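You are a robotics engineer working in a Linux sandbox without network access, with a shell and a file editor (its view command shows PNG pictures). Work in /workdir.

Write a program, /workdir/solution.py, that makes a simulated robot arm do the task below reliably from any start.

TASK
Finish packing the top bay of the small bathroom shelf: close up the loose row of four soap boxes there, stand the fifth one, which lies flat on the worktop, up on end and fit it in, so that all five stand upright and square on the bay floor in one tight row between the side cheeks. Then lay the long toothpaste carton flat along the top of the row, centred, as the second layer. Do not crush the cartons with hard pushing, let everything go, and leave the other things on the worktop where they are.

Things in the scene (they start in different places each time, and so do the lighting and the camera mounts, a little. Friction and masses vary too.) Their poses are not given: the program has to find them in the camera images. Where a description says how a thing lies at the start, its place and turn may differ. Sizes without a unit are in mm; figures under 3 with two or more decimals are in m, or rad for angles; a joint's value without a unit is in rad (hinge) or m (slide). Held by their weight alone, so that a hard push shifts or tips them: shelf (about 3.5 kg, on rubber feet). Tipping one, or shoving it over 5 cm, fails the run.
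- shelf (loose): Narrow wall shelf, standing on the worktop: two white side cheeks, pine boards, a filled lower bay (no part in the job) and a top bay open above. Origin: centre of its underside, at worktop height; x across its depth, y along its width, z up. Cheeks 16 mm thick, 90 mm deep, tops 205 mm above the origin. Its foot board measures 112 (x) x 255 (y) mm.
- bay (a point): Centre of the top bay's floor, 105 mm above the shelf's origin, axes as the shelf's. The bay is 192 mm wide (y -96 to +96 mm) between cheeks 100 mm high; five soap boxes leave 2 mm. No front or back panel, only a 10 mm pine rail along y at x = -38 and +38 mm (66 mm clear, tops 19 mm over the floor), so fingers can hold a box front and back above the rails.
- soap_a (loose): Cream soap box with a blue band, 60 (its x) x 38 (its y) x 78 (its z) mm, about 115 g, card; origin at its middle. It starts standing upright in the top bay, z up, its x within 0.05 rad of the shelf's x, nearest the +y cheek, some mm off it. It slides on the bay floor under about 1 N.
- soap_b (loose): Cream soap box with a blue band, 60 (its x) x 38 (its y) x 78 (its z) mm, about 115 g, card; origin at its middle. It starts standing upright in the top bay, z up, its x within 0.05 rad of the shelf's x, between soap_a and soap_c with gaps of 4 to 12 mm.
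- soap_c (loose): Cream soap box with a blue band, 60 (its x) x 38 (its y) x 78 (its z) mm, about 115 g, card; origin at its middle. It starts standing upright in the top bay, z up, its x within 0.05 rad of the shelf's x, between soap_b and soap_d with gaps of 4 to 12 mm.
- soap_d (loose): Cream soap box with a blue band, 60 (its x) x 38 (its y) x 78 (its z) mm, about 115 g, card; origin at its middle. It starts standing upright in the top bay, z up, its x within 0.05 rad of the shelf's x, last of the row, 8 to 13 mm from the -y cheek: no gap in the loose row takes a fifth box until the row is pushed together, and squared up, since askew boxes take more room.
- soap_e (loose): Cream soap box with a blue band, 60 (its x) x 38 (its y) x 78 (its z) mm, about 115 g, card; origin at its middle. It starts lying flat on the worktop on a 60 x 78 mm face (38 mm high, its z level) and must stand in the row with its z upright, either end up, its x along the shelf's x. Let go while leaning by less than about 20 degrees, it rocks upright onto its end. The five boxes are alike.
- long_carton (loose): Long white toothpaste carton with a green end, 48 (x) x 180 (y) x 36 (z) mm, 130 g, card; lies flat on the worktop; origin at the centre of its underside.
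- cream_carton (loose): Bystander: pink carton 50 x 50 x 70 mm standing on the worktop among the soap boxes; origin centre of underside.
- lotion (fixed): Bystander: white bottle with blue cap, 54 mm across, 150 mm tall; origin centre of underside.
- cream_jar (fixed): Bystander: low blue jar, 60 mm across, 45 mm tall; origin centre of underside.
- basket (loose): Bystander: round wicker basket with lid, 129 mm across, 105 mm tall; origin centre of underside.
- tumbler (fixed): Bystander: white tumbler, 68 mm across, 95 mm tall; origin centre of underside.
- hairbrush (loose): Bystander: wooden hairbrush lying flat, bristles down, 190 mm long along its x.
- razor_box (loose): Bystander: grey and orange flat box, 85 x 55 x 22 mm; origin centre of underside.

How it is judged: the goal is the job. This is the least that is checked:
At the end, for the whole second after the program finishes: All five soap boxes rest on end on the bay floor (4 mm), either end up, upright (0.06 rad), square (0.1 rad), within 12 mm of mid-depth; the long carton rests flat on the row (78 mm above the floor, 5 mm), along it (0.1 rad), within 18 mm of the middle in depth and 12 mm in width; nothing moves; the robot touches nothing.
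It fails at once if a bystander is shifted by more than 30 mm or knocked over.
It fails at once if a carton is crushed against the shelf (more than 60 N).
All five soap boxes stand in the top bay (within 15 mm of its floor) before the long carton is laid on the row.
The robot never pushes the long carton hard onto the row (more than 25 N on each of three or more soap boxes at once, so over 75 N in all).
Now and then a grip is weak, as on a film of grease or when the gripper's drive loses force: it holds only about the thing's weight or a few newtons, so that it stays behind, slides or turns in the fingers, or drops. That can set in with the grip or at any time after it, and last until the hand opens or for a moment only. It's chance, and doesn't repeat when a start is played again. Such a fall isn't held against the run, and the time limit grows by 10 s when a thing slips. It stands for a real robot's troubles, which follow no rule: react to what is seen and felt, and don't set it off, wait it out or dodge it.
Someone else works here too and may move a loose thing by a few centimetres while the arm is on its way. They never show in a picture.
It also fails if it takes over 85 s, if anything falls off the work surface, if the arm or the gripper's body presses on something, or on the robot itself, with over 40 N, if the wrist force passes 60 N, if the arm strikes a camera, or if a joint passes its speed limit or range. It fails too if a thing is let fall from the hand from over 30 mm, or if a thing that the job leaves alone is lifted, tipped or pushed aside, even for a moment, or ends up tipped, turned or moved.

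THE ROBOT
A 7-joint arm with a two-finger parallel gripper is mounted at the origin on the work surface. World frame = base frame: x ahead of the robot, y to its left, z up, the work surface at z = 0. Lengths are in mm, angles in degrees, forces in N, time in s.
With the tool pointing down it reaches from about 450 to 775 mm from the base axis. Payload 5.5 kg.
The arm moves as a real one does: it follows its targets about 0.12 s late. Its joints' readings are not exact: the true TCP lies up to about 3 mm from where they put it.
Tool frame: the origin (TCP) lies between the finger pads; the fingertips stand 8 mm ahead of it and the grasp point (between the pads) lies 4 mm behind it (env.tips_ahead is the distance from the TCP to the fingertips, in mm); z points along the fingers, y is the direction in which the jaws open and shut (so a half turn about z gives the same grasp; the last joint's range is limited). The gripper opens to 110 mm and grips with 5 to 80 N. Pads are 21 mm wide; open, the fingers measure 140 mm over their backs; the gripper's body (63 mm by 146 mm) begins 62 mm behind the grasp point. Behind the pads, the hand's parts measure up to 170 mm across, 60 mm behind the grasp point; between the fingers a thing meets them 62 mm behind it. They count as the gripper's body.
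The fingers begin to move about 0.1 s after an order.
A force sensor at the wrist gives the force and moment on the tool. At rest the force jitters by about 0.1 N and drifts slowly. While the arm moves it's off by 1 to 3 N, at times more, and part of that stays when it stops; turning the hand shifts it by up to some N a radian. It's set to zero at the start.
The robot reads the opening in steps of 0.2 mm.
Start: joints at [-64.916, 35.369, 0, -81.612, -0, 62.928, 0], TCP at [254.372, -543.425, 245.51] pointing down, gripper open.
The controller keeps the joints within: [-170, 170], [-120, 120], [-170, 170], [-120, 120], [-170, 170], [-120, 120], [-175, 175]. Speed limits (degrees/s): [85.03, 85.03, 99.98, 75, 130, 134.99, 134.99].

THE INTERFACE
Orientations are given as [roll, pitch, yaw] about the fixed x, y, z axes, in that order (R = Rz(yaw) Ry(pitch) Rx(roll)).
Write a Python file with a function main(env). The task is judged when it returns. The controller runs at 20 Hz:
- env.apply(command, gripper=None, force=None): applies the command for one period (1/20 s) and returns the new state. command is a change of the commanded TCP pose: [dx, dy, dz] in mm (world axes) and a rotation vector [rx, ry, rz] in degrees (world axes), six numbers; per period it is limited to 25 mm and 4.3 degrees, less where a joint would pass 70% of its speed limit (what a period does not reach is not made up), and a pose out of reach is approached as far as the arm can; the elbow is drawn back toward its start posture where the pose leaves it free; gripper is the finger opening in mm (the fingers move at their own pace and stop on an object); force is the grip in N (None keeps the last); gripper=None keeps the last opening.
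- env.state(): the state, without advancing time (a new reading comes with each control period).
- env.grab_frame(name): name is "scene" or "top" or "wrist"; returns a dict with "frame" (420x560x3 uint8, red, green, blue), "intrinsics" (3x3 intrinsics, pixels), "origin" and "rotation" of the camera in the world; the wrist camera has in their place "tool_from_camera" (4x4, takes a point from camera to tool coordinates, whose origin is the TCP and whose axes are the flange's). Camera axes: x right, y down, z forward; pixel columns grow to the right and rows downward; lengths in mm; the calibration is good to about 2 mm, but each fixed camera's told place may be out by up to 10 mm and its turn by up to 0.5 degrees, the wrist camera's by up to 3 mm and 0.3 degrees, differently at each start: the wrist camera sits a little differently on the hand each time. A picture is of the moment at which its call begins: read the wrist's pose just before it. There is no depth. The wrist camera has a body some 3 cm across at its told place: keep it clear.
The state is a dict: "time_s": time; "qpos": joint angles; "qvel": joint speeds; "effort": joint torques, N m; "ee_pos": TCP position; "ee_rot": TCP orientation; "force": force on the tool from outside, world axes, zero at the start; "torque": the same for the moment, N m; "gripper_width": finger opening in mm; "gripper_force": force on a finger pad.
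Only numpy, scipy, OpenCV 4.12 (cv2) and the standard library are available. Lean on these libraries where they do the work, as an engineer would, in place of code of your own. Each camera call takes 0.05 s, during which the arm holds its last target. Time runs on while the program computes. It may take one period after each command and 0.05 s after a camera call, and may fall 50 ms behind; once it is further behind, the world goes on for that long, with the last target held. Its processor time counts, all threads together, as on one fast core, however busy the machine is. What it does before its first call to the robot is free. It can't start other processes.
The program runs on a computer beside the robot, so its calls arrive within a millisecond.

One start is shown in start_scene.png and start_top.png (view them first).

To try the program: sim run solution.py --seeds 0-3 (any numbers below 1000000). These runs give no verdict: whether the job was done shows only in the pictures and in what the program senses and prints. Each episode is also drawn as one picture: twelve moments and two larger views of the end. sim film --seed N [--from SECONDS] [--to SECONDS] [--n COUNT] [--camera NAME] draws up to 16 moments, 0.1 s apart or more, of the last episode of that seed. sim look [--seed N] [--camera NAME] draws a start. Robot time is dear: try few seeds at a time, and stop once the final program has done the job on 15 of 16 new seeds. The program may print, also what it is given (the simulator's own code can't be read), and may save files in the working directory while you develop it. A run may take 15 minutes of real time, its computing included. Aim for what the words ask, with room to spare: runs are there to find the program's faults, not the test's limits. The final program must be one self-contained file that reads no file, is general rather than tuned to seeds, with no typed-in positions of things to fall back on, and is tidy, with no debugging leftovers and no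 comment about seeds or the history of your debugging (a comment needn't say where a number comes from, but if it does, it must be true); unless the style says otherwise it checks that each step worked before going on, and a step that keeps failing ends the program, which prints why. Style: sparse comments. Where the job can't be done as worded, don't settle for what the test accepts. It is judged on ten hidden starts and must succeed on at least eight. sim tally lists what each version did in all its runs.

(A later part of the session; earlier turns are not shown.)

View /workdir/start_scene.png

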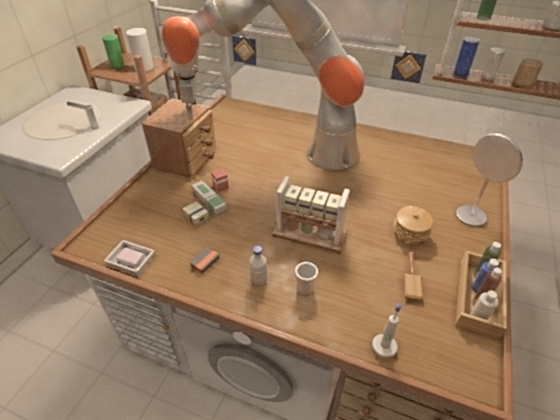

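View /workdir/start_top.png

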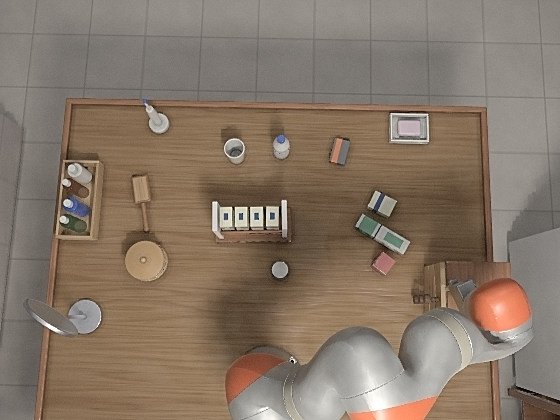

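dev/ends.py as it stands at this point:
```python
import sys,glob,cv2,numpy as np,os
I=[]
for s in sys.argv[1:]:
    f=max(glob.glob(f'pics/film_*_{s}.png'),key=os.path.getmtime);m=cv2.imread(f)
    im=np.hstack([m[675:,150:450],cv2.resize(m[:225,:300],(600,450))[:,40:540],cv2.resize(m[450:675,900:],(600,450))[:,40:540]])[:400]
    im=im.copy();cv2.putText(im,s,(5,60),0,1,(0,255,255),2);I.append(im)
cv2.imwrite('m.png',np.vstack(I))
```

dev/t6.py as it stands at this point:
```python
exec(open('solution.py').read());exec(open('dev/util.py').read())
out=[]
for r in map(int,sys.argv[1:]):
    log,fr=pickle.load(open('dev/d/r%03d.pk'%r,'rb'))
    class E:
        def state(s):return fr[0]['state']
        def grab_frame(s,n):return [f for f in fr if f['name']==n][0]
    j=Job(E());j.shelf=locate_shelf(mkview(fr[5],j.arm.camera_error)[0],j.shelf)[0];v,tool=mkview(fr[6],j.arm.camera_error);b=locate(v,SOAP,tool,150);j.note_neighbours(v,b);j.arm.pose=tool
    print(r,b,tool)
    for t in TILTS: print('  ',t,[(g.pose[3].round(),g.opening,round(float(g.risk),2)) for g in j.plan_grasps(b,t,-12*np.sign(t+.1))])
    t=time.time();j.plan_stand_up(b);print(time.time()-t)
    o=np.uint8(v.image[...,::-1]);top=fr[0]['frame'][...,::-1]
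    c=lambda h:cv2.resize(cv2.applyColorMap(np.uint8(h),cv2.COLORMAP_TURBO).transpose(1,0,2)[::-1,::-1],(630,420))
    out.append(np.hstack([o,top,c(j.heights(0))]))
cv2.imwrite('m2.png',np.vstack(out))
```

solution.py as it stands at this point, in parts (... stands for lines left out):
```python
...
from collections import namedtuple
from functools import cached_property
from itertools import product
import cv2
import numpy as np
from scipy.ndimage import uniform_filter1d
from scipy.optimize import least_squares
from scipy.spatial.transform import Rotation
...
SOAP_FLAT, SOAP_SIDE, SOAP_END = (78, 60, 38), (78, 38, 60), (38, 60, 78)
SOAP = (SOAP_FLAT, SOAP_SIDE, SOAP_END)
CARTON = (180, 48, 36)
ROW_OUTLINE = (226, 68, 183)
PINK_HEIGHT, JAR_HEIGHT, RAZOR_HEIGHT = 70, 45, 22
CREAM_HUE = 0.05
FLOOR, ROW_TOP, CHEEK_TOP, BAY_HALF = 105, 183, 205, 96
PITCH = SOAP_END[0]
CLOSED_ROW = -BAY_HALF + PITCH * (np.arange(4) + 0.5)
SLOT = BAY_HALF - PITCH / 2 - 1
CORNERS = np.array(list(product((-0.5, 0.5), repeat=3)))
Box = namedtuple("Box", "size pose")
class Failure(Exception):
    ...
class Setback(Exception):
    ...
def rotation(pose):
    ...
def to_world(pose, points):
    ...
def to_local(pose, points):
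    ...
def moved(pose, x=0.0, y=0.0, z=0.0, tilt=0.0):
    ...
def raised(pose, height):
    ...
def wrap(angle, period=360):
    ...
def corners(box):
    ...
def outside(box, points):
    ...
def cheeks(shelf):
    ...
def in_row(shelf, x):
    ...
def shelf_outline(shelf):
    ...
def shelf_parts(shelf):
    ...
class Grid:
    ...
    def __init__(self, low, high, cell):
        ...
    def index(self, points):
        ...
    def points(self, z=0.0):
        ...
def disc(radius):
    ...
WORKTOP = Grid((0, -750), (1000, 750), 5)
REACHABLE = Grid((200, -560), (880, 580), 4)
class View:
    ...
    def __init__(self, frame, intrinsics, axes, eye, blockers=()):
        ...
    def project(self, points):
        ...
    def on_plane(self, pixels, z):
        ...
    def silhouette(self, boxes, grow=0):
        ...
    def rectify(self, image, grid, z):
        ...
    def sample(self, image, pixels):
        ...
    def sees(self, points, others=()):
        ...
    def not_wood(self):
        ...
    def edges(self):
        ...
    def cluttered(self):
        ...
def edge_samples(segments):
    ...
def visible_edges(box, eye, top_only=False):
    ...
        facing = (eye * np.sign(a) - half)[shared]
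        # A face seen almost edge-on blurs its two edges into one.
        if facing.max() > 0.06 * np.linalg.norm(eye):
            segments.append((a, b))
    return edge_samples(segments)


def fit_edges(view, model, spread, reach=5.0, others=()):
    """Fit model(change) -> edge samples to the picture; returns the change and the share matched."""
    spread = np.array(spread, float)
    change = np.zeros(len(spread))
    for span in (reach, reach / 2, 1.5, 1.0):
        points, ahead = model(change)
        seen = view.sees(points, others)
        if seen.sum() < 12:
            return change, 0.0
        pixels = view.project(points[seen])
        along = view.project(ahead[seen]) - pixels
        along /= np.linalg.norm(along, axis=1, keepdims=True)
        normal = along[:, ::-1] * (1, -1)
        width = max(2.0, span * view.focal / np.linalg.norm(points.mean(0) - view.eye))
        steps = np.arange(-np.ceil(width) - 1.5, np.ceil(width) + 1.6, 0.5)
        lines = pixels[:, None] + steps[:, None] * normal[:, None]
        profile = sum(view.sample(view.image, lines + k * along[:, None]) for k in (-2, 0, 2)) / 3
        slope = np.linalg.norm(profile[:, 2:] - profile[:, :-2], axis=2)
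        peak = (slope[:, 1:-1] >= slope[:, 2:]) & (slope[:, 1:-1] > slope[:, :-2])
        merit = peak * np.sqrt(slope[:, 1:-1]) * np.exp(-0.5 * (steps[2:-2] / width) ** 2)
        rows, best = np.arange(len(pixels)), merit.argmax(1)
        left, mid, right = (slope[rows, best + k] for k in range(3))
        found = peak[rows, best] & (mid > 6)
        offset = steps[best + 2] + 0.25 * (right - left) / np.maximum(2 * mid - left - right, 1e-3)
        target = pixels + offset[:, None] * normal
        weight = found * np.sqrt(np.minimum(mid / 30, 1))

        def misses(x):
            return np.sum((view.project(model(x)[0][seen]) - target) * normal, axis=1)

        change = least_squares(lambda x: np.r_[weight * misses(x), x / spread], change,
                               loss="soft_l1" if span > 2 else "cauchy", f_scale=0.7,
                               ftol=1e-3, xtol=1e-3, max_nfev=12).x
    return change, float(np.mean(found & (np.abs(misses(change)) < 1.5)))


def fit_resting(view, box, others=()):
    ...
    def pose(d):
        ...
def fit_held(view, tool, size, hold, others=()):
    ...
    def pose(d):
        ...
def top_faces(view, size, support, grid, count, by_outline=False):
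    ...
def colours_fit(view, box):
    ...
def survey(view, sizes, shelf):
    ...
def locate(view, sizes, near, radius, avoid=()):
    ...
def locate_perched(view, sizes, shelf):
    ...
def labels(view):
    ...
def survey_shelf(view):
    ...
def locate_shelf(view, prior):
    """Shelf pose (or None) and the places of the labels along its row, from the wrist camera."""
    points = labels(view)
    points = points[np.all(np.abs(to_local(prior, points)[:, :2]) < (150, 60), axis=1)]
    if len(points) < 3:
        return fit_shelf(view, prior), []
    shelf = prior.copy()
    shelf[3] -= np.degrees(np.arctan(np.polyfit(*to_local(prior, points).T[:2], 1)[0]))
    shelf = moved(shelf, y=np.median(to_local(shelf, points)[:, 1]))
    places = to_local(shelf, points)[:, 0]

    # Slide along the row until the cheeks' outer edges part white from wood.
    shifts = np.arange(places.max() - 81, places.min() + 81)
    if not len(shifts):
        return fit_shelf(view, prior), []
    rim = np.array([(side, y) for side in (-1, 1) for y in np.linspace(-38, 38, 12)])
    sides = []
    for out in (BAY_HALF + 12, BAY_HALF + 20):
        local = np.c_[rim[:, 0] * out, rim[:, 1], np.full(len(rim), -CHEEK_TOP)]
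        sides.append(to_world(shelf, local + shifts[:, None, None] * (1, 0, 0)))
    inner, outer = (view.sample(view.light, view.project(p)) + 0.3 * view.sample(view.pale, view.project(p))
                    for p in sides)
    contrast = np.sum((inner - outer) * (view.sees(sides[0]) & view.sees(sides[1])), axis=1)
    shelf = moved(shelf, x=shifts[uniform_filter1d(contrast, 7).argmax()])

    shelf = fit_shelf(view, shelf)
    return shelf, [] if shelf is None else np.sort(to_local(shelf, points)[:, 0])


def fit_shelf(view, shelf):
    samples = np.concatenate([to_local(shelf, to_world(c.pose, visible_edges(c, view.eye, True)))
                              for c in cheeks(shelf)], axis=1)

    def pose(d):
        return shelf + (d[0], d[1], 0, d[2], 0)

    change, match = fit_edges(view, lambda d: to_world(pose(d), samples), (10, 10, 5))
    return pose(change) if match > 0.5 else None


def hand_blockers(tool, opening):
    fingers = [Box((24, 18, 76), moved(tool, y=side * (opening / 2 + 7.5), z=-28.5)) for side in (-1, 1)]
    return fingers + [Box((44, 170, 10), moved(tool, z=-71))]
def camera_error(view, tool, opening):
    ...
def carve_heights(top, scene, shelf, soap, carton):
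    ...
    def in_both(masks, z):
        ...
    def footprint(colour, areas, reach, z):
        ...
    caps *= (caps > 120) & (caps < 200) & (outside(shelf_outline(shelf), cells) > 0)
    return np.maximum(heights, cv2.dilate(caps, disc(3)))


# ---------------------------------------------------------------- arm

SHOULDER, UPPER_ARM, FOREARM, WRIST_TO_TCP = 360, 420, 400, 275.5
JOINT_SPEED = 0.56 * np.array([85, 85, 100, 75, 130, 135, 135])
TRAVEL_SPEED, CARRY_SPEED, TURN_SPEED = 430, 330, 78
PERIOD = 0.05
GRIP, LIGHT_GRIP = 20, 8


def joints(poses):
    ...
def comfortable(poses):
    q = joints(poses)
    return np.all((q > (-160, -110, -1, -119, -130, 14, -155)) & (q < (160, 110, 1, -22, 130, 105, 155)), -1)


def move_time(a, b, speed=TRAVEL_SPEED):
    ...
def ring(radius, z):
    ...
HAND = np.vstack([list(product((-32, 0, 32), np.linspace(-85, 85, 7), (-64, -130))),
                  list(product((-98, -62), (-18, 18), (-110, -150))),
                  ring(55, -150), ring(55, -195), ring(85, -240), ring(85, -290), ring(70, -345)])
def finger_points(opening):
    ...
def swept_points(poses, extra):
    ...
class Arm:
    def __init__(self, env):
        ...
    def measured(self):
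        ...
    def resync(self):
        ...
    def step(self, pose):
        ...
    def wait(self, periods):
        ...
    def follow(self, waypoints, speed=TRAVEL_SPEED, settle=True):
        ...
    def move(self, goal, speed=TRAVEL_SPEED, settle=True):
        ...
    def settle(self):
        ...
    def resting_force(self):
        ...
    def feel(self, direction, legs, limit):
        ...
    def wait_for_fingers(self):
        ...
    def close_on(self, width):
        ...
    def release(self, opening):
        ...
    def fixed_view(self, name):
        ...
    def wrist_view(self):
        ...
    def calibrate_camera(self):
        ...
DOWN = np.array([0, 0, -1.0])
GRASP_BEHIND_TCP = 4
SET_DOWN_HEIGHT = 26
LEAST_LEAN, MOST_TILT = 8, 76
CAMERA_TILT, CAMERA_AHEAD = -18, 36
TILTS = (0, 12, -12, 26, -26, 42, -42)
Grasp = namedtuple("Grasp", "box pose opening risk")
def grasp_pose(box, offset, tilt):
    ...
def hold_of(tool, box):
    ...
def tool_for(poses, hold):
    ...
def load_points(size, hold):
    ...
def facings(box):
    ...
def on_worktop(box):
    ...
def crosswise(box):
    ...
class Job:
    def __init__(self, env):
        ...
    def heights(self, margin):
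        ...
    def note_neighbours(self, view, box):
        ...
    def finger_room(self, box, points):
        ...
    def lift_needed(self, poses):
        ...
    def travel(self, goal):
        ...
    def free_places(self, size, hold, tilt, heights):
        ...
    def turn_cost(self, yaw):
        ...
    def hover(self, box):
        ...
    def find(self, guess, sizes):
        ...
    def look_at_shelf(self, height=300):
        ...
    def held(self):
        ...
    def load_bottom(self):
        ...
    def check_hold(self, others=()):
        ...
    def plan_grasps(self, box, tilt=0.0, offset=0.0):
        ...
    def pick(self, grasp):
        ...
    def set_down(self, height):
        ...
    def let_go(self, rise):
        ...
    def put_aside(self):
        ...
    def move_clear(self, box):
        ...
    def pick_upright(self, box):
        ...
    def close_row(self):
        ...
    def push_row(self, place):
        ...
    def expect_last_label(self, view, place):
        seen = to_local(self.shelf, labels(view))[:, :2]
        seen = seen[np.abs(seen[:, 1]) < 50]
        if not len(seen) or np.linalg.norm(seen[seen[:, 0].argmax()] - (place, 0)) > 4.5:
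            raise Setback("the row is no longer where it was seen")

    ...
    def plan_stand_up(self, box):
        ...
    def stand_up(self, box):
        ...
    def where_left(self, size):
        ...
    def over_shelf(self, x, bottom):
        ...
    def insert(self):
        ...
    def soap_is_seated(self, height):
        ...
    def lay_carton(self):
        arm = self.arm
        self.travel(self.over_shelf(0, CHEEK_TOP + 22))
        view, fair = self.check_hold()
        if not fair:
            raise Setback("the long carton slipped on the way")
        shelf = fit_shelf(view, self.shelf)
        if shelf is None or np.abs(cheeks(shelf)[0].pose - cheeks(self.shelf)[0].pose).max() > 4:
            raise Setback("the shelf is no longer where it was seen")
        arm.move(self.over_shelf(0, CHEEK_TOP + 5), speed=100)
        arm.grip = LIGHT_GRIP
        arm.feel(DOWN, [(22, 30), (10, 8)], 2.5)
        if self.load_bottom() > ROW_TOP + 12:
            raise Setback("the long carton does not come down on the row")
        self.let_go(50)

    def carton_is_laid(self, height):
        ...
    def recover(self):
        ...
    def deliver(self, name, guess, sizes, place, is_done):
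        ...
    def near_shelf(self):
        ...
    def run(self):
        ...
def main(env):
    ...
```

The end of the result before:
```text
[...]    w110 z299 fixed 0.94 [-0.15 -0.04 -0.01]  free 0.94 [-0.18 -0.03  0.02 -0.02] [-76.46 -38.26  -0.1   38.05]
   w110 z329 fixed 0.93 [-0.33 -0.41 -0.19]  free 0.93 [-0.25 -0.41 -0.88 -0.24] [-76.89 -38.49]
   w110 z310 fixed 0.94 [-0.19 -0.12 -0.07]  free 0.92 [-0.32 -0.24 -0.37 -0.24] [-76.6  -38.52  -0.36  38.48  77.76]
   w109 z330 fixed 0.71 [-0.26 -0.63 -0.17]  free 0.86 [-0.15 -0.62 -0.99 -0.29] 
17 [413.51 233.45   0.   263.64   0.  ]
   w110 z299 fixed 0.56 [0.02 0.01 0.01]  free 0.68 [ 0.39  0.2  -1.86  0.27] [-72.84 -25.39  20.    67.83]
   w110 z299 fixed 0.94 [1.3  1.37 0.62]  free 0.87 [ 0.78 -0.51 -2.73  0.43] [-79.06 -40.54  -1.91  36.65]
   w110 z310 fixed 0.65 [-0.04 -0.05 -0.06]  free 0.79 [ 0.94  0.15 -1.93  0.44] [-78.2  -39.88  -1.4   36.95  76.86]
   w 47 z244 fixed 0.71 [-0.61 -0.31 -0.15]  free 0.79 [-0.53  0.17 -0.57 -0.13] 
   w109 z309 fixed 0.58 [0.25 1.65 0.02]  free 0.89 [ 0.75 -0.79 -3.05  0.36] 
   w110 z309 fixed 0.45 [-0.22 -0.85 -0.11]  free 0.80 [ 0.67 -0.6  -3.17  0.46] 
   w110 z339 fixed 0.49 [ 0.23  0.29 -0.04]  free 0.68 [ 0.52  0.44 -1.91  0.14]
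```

```bash
cd /workdir; python3 - <<'E'
s=open('solution.py').read()
def rep(a,b):
    global s
    assert s.count(a)==1,a
    s=s.replace(a,b)
rep("spread, reach=5.0, others=()):","spread, reach=5.0, others=(), tolerance=1.5):")
rep("np.abs(misses(change)) < 1.5","np.abs(misses(change)) < tolerance")
rep('''    for span in (reach, reach / 2, 1.5, 1.0):''','''    for span in (reach, reach / 2, 1.5, tolerance / 1.5):''')
rep('''    change, match = fit_edges(view, lambda d: to_world(pose(d), samples), (10, 10, 5))
''','''    # The cheeks' edges are rounded, so where they appear depends on the light.
    change, match = fit_edges(view, lambda d: to_world(pose(d), samples), (10, 10, 5), tolerance=3)
''')
rep('''    if len(points) < 3:
        return fit_shelf(view, prior), []
''','''    # Keep the longest run of evenly spaced labels; the loose box may show beyond a cheek.
    points = points[np.argsort(to_local(prior, points)[:, 0])]
    points = max(np.split(points, np.nonzero(np.linalg.norm(np.diff(points, axis=0), axis=1) > 54)[0] + 1), key=len)
    if len(points) < 3:
        return fit_shelf(view, prior), []
''')
rep("seen = seen[np.abs(seen[:, 1]) < 50]","seen = seen[np.all(np.abs(seen) < (BAY_HALF + 16, 50), axis=1)]")
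rep("JOINT_SPEED = 0.56 * np.array([85, 85, 100, 75, 130, 135, 135])","JOINT_SPEED = np.array([41, 46, 56, 42, 72, 75, 75])")
rep('''    q = joints(poses)
    return np.all((q > (-160, -110, -1, -119, -130, 14, -155)) & (q < (160, 110, 1, -22, 130, 105, 155)), -1)
''','''    """Well inside the joints' ranges, and with room to lift straight up without folding the elbow."""
    q = joints(poses)
    wrist = poses[..., :3] - WRIST_TO_TCP * rotation(poses)[..., 2]
    inside = (q > (-160, -110, -1, -119, -130, 14, -155)) & (q < (160, 110, 1, -22, 130, 105, 155))
    return inside.all(-1) & (np.hypot(wrist[..., 0], wrist[..., 1]) > 414)
''')
open('solution.py','w').write(s)
E
cat > dev/t11.py <<'E'
exec(open('solution.py').read().replace("    return pose(change) if match > 0.5 else None","    M.append(round(match,2));return pose(change) if match > 0.5 else None"));exec(open('dev/util.py').read())
for r in (2,5,6,7,8,9,11,13,15,17):
    log,fr=pickle.load(open('dev/d/r%03d.pk'%r,'rb'));M=[]
    v,tool=mkview(fr[2],block=False);err=camera_error(v,tool,fr[2]['state']['gripper_width'])
    sh,pl=locate_shelf(mkview(fr[3],err)[0],survey_shelf(mkview(fr[0])[0]));neg=[];far=[]
    for d in((35,0,0),(-35,10,5),(0,35,-6),(20,-30,0)):
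        s2,_=locate_shelf(mkview(fr[3],err)[0],moved(sh,x=d[0],y=d[1])+(0,0,0,d[2],0));far.append(None if s2 is None else round(float(np.abs(s2-sh).max()),1))
    M=[]
    for f in fr[3:]:
        if f['name']!='wrist':continue
        v,tool=mkview(f,err);loc=to_local(sh,tool[:3]);w=f['state']['gripper_width']
        if np.abs(loc[:2]).max()>45 or abs(tool[4])>5 or not(w>100 and tool[2]>290 or abs(w-48)<2):continue
        if w<50:
            v.blockers.append(Box((183,51,39),moved(tool,z=-1)));k=len(M)
            for d in((15,0),(-15,0),(0,15),(25,-20),(-30,10)):
                p=moved(sh,x=d[0],y=d[1]);s2=fit_shelf(v,p);neg.append(bool(s2 is None or np.abs(cheeks(s2)[0].pose-cheeks(p)[0].pose).max()>4))
            del M[k:];fit_shelf(v,sh)
        else: locate_shelf(v,sh)
    print(r,sh,pl,M,'moved prior ->',far,'moved flagged',neg)
E
python3 dev/t11.py; python3 dev/t6.py 9 7 8 6 5 2 17 2>&1 | grep -E "Error|^ +0 " ; python3 - <<'E'
import sys;sys.argv=['']
exec(open('solution.py').read());exec(open('dev/util.py').read())
for r in (9,7,8,6,5,2,17):
    log,fr=pickle.load(open('dev/d/r%03d.pk'%r,'rb'))
    class E:
        def state(s):return fr[0]['state']
        def grab_frame(s,n):return [f for f in fr if f['name']==n][0]
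    j=Job(E());j.shelf=locate_shelf(mkview(fr[5],j.arm.camera_error)[0],j.shelf)[0];v,tool=mkview(fr[6],j.arm.camera_error);b=locate(v,SOAP,tool,150);j.note_neighbours(v,b);j.arm.pose=tool
    g,p=j.plan_stand_up(b);print(r,g and (g.pose,g.risk),p)
E
```

```text
2 [534.04 229.01   0.   257.77   0.  ] [-72.06 -25.58  20.53  66.54] [0.97, 1.0, 1.0] moved prior -> [0.0, 0.0, 0.0, 0.0] moved flagged []
5 [467.65 152.33   0.   256.12   0.  ] [-72.64 -26.47  23.1   67.26] [1.0, 1.0, 1.0, 0.98, 0.82] moved prior -> [0.0, 0.0, 0.0, 0.0] moved flagged [False, False, False, True, True]
6 [632.04 185.94   0.   272.3    0.  ] [-70.92 -23.49  20.82  66.66] [0.99, 1.0, 1.0, 0.91, 0.85] moved prior -> [0.0, 0.0, 0.0, 0.0] moved flagged [False, False, False, True, True]
7 [687.33  82.34   0.   257.85   0.  ] [-71.15 -25.44  19.77  65.5 ] [1.0, 1.0, 1.0, 1.0, 0.82] moved prior -> [0.0, 0.0, 0.0, 0.0] moved flagged [True, False, False, True, True]
8 [547.33 231.89   0.   263.43   0.  ] [-70.4  -26.56  19.9   67.66] [1.0, 1.0, 0.99, 1.0, 0.83] moved prior -> [0.0, 0.0, 0.0, 0.0] moved flagged [False, False, True, True, True]
9 [548.08 290.35   0.   282.6    0.  ] [-71.16 -23.4   19.82  67.57] [1.0, 1.0, 1.0, 0.98, 0.88] moved prior -> [0.0, 0.0, 0.0, 0.0] moved flagged [False, False, False, True, True]
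11 [494.03 231.07   0.   262.21   0.  ] [-72.77 -24.99  21.28  66.15] [1.0, 0.98, 1.0, 0.95, 0.85] moved prior -> [0.0, 0.0, 0.0, 0.0] moved flagged [False, False, True, True, True]
13 [632.26 223.29   0.   277.73   0.  ] [-71.28 -25.41  22.02  66.63] [0.98, 1.0, 0.88, 0.99, 0.96, 0.75] moved prior -> [0.0, 0.0, 0.0, 0.0] moved flagged [False, False, False, True, True]
15 [632.02 185.95   0.   272.3    0.  ] [-70.94 -23.52  20.78  66.67] [0.99, 1.0, 0.96, 1.0, 0.89] moved prior -> [0.0, 0.2, 0.2, 0.0] moved flagged []
17 [413.6  233.43   0.   263.7    0.  ] [-73.1  -26.    19.05  66.52] [0.98, 0.96, 0.96, 0.96, 0.71, 0.63, 0.85] moved prior -> [0.0, 0.0, 0.0, 0.0] moved flagged [True, False, False, True, True]
   0 [(np.float64(80.0), 84, 0.0), (np.float64(260.0), 84, 0.0)]
   0 [(np.float64(37.0), 84, 0.0), (np.float64(217.0), 84, 0.0)]
   0 [(np.float64(46.0), 84, 0.0), (np.float64(226.0), 84, 0.0)]
   0 [(np.float64(35.0), 84, 0.0), (np.float64(215.0), 84, 0.0)]
   0 [(np.float64(84.0), 84, 0.0), (np.float64(264.0), 84, 0.0)]
   0 [(np.float64(83.0), 84, 0.0), (np.float64(263.0), 84, 0.0)]
   0 [(np.float64(61.0), 84, 0.0), (np.float64(241.0), 84, 0.0)]
9 (array([ 399.42, -214.49,   19.4 ,  260.03,  -26.  ]), np.float64(0.0)) [ 389.61 -300.95   51.47  247.43   56.  ]
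7 (array([ 602.19, -289.11,   19.4 ,  217.29,  -26.  ]), np.float64(0.0)) [509.7  119.02  51.47 253.24  56.  ]
8 (array([ 598.85, -213.8 ,   19.4 ,  226.14,  -26.  ]), np.float64(0.0)) [ 509.26 -150.71   51.47  223.61   56.  ]
6 (array([ 505.8 , -332.7 ,   20.03,  214.75,   42.  ]), np.float64(0.0)) [570.03 -59.72  50.64 263.99 -40.  ]
5 (array([ 397.25, -157.31,   19.4 ,  264.22,  -26.  ]), np.float64(0.0)) [599.69 -30.98  51.47 252.14  56.  ]
2 (array([ 460.81, -231.97,   19.4 ,  262.57,  -26.  ]), np.float64(0.0)) [ 539.63 -210.96   51.47  248.75   56.  ]
17 (array([ 626.38, -298.96,   19.4 ,  240.96,  -26.  ]), np.float64(0.0)) [ 539.78 -121.     51.47  257.47   56.  ]
```

```bash
cd /workdir; python3 - <<'E'
s=open('solution.py').read()
s=s.replace("def fit_shelf(view, shelf):","def fit_shelf(view, shelf, least_match=0.5):").replace("return pose(change) if match > 0.5 else None","return pose(change) if match > least_match else None").replace("        shelf = fit_shelf(view, self.shelf)\n","        shelf = fit_shelf(view, self.shelf, 0.72)\n")
open('solution.py','w').write(s)
t=open('dev/t11.py').read().replace("match > 0.5 else","match > least_match else").replace("fit_shelf(v,p)","fit_shelf(v,p,.72)");open('dev/t11.py','w').write(t)
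E
python3 dev/t11.py | sed 's/.*moved flagged//'; awk 'length>118' solution.py; sim run solution.py --seeds 200-203; python3 dev/ends.py 200 201 202 203
```

View /workdir/m.png

```text
 []
 [False, False, True, True, True]
 [False, False, True, True, True]
 [True, False, True, True, True]
 [True, False, True, True, True]
 [False, False, True, True, True]
 [True, False, True, True, True]
 [True, False, True, True, True]
 []
 [True, False, True, True, True]
seed 200: ran (50.13 s, 1.32 s of it while the program computed)
  peaks (forces smoothed over 0.04 s; joint_speed as a share of its limit): {'wrist_N': 13.65, 'joint_speed': 0.58}
  printed:
    soap box: the carton slipped as it was lifted
    soap box: seated, row at [-76.6 -38.3  -0.3  37.8  77.3] mm
    long carton: off centre by -0.3 mm along and -0.2 mm across, turned 0.2 degrees
    done: five soap boxes in the row, the long carton on top
seed 201: ran (44.12 s, 0.77 s of it while the program computed)
  peaks (forces smoothed over 0.04 s; joint_speed as a share of its limit): {'wrist_N': 12.72, 'joint_speed': 0.62}
  printed:
    soap box: seated, row at [-77.  -39.   -0.8  37.1  77. ] mm
    long carton: off centre by 0.0 mm along and -0.7 mm across, turned 0.1 degrees
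    done: five soap boxes in the row, the long carton on top
seed 202: ran (70.17 s, 1.57 s of it while the program computed)
  peaks (forces smoothed over 0.04 s; joint_speed as a share of its limit): {'wrist_N': 14.5, 'joint_speed': 0.69}
  printed:
    soap box: the soap box does not go into the gap
    soap box: seated, row at [-76.9 -38.5  -0.4  37.8  77.2] mm
    long carton: off centre by 0.2 mm along and -0.5 mm across, turned 0.3 degrees
    done: five soap boxes in the row, the long carton on top
seed 203: ran (45.82 s, 0.82 s of it while the program computed)
  peaks (forces smoothed over 0.04 s; joint_speed as a share of its limit): {'wrist_N': 14.75, 'joint_speed': 0.56}; upsets: ['soap_e was moved 23 mm at 10.3 s']
  printed:
    soap box: seated, row at [-77.1 -38.8  -0.9  37.6  76.6] mm
    long carton: off centre by -0.1 mm along and 0.8 mm across, turned 1.2 degrees
    done: five soap boxes in the row, the long carton on top
seed 200 drawn, picture: /workdir/pics/film_26_200.png
seed 201 drawn, picture: /workdir/pics/film_26_201.png
seed 202 drawn, picture: /workdir/pics/film_26_202.png
seed 203 drawn, picture: /workdir/pics/film_26_203.png
4 run
```

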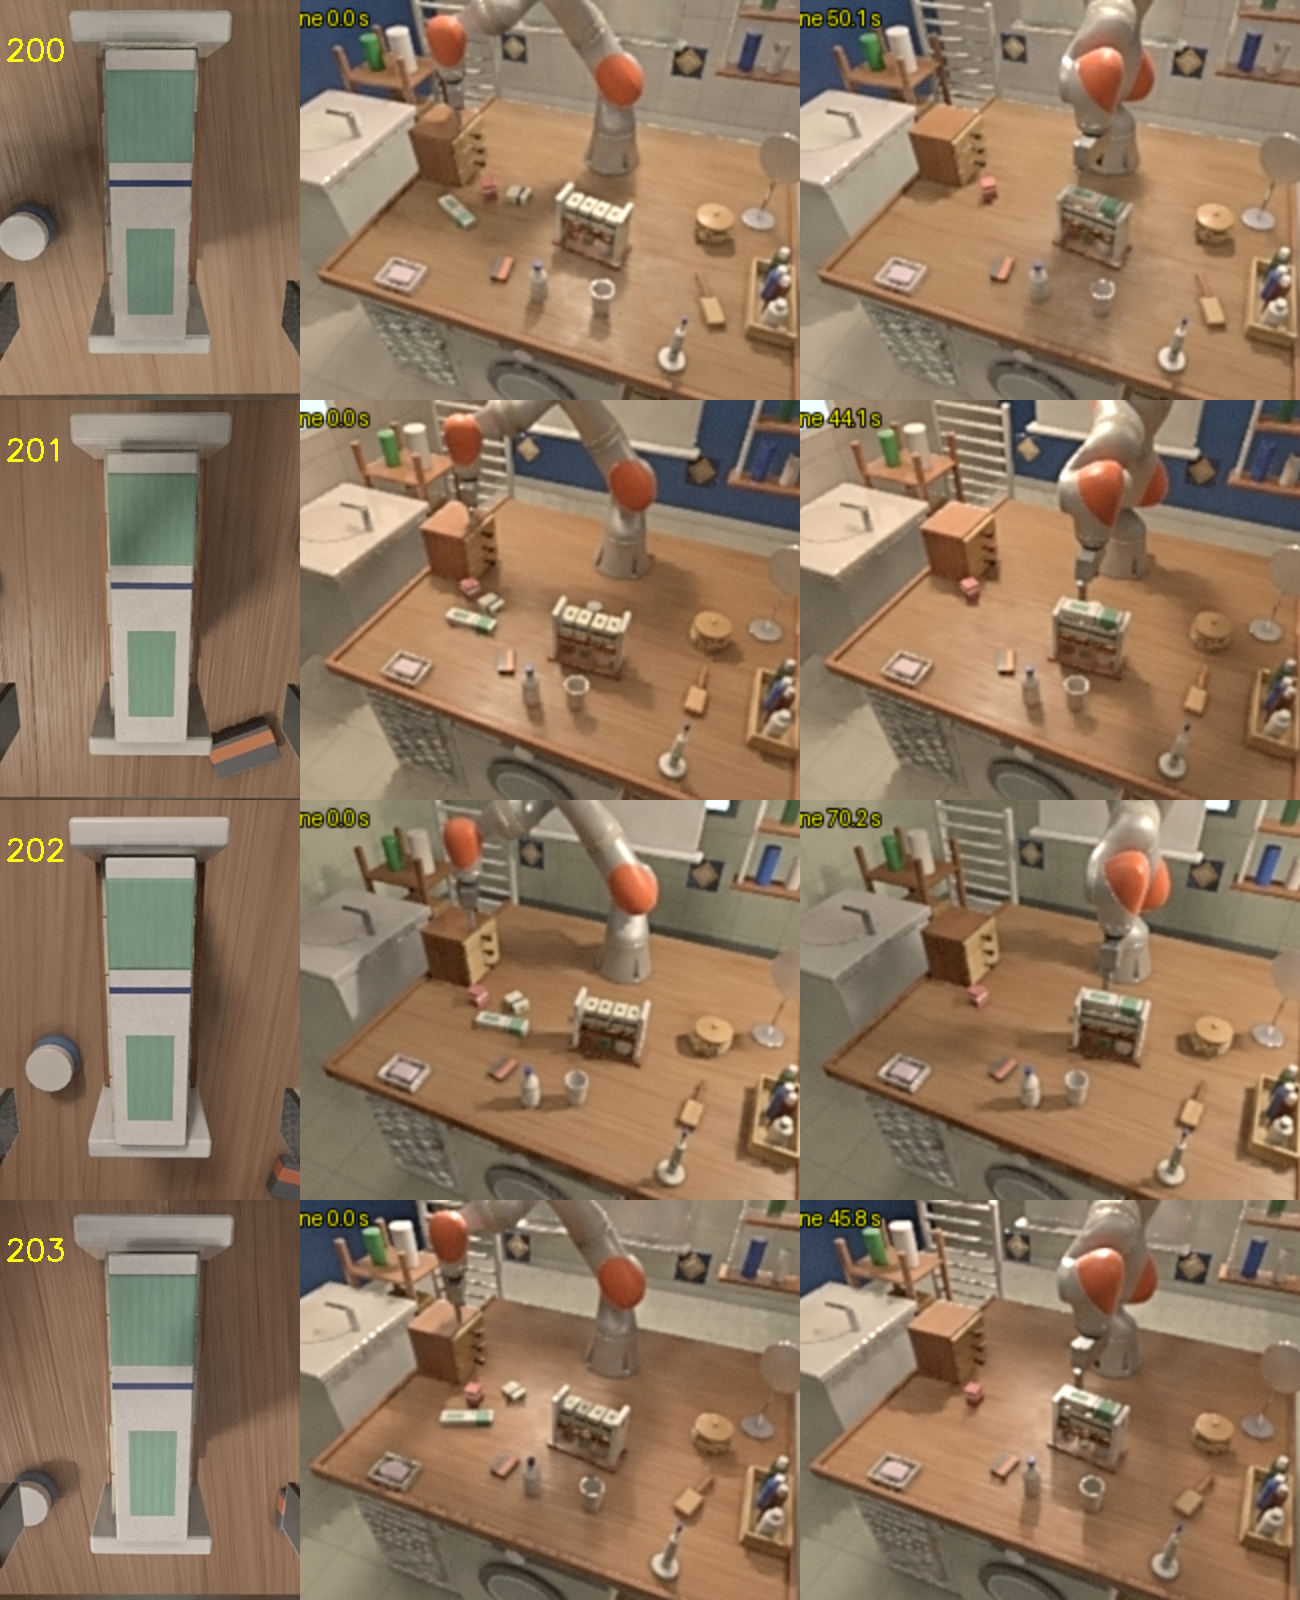

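```bash
cd /workdir; sim film --seed 202 --from 25 --to 37 --n 16 --camera wrist; ls -t pics | head -1; cp pics/$(ls -t pics | head -1) m.png
```

View /workdir/m.png

```text
picture: /workdir/pics/part_1_202.png
part_1_202.png
```

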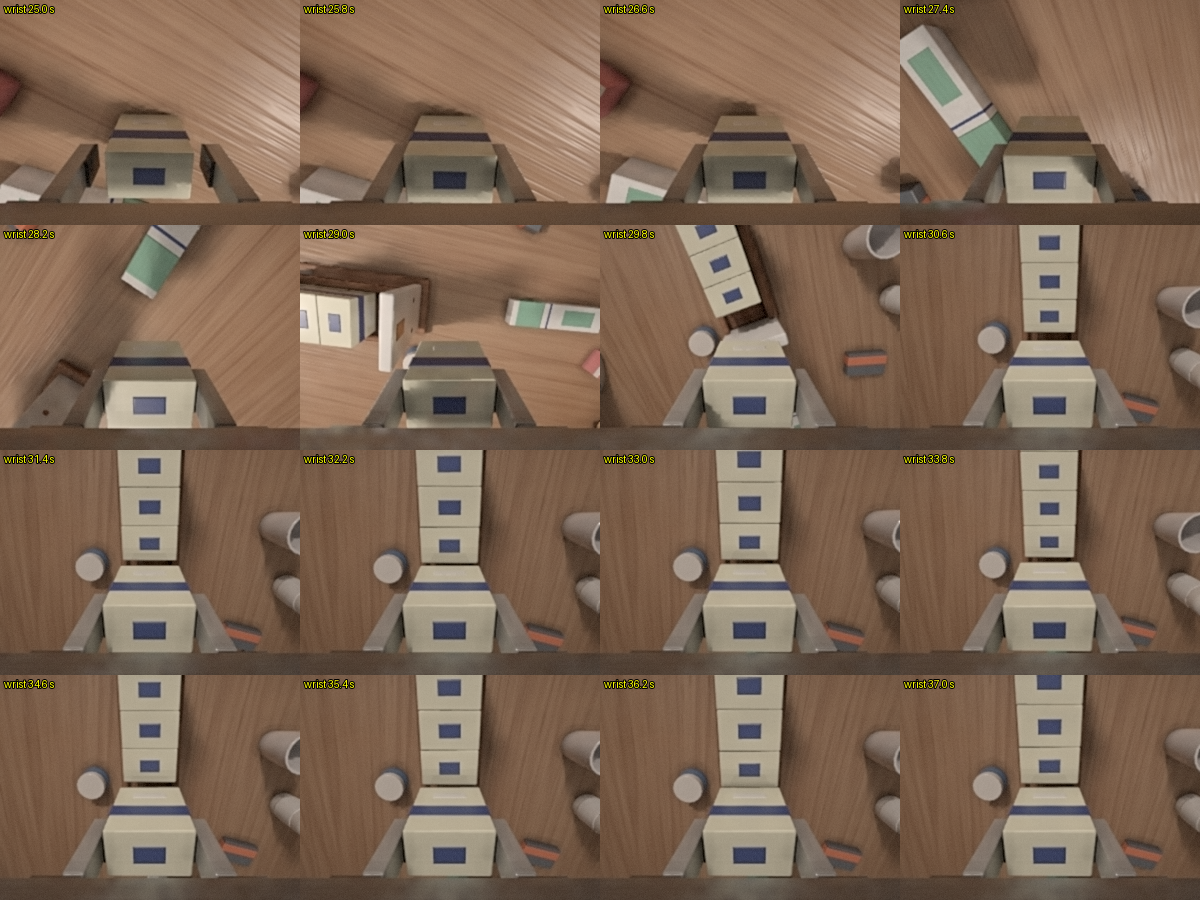

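```bash
cd /workdir; sim run solution.py --seeds 204-207; python3 dev/ends.py 204 205 206 207
```

View /workdir/m.png

```text
seed 204: ran (46.33 s, 0.73 s of it while the program computed)
  peaks (forces smoothed over 0.04 s; joint_speed as a share of its limit): {'wrist_N': 13.84, 'joint_speed': 0.66}
  printed:
    soap box: seated, row at [-76.4 -38.2  -0.1  38.2  77.1] mm
    long carton: off centre by 0.2 mm along and -0.5 mm across, turned -0.3 degrees
    done: five soap boxes in the row, the long carton on top
seed 205: ran (70.85 s, 0.9 s of it while the program computed)
  peaks (forces smoothed over 0.04 s; joint_speed as a share of its limit): {'wrist_N': 13.9, 'joint_speed': 0.59}; upsets: ['soap_e was moved 21 mm at 4.2 s']
  printed:
    soap box: seated, row at [-76.  -37.8   0.3  38.3  77.5] mm
    long carton: the shelf is no longer where it was seen
    long carton: the shelf is no longer where it was seen
    long carton: off centre by 0.5 mm along and -1.4 mm across, turned -0.3 degrees
    done: five soap boxes in the row, the long carton on top
seed 206: ran (50.47 s, 1.12 s of it while the program computed)
  peaks (forces smoothed over 0.04 s; joint_speed as a share of its limit): {'wrist_N': 16.89, 'joint_speed': 0.6}; upsets: ['soap_e was moved 22 mm at 15.8 s']
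  printed:
    soap box: seated, row at [-76.4 -38.3  -0.5  38.1  77.1] mm
    long carton: the carton is no longer where it was seen
    long carton: off centre by 0.1 mm along and 1.2 mm across, turned -1.2 degrees
    done: five soap boxes in the row, the long carton on top
seed 207: ran (57.71 s, 1.36 s of it while the program computed)
  peaks (forces smoothed over 0.04 s; joint_speed as a share of its limit): {'wrist_N': 14.57, 'joint_speed': 0.65}; upsets: ['soap_e was moved 16 mm at 1.3 s']
  printed:
    soap box: the carton slipped as it was lifted
    soap box: seated, row at [-76.9 -38.7  -0.8  37.5  77.1] mm
    long carton: off centre by -0.1 mm along and -1.9 mm across, turned -0.5 degrees
    done: five soap boxes in the row, the long carton on top
seed 204 drawn, picture: /workdir/pics/film_30_204.png
seed 205 drawn, picture: /workdir/pics/film_30_205.png
seed 206 drawn, picture: /workdir/pics/film_30_206.png
seed 207 drawn, picture: /workdir/pics/film_30_207.png
4 run
```

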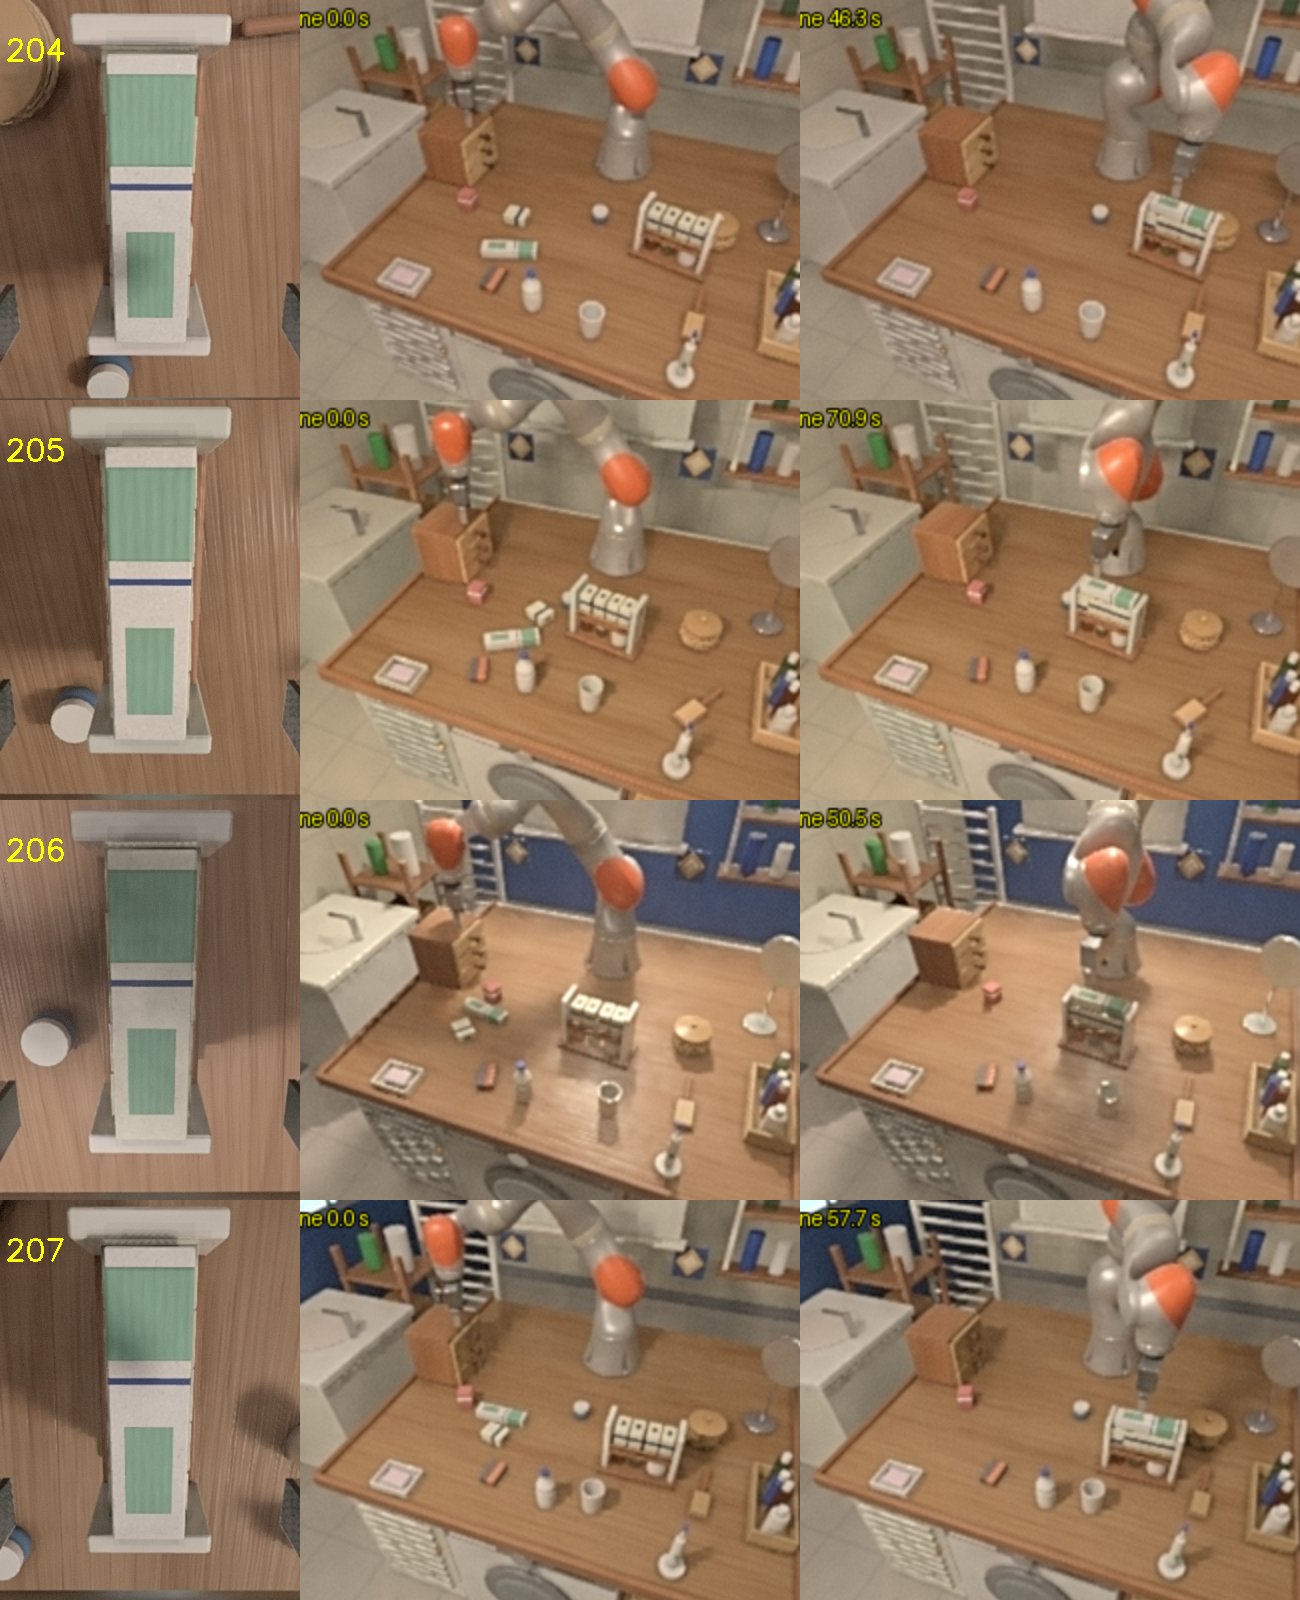

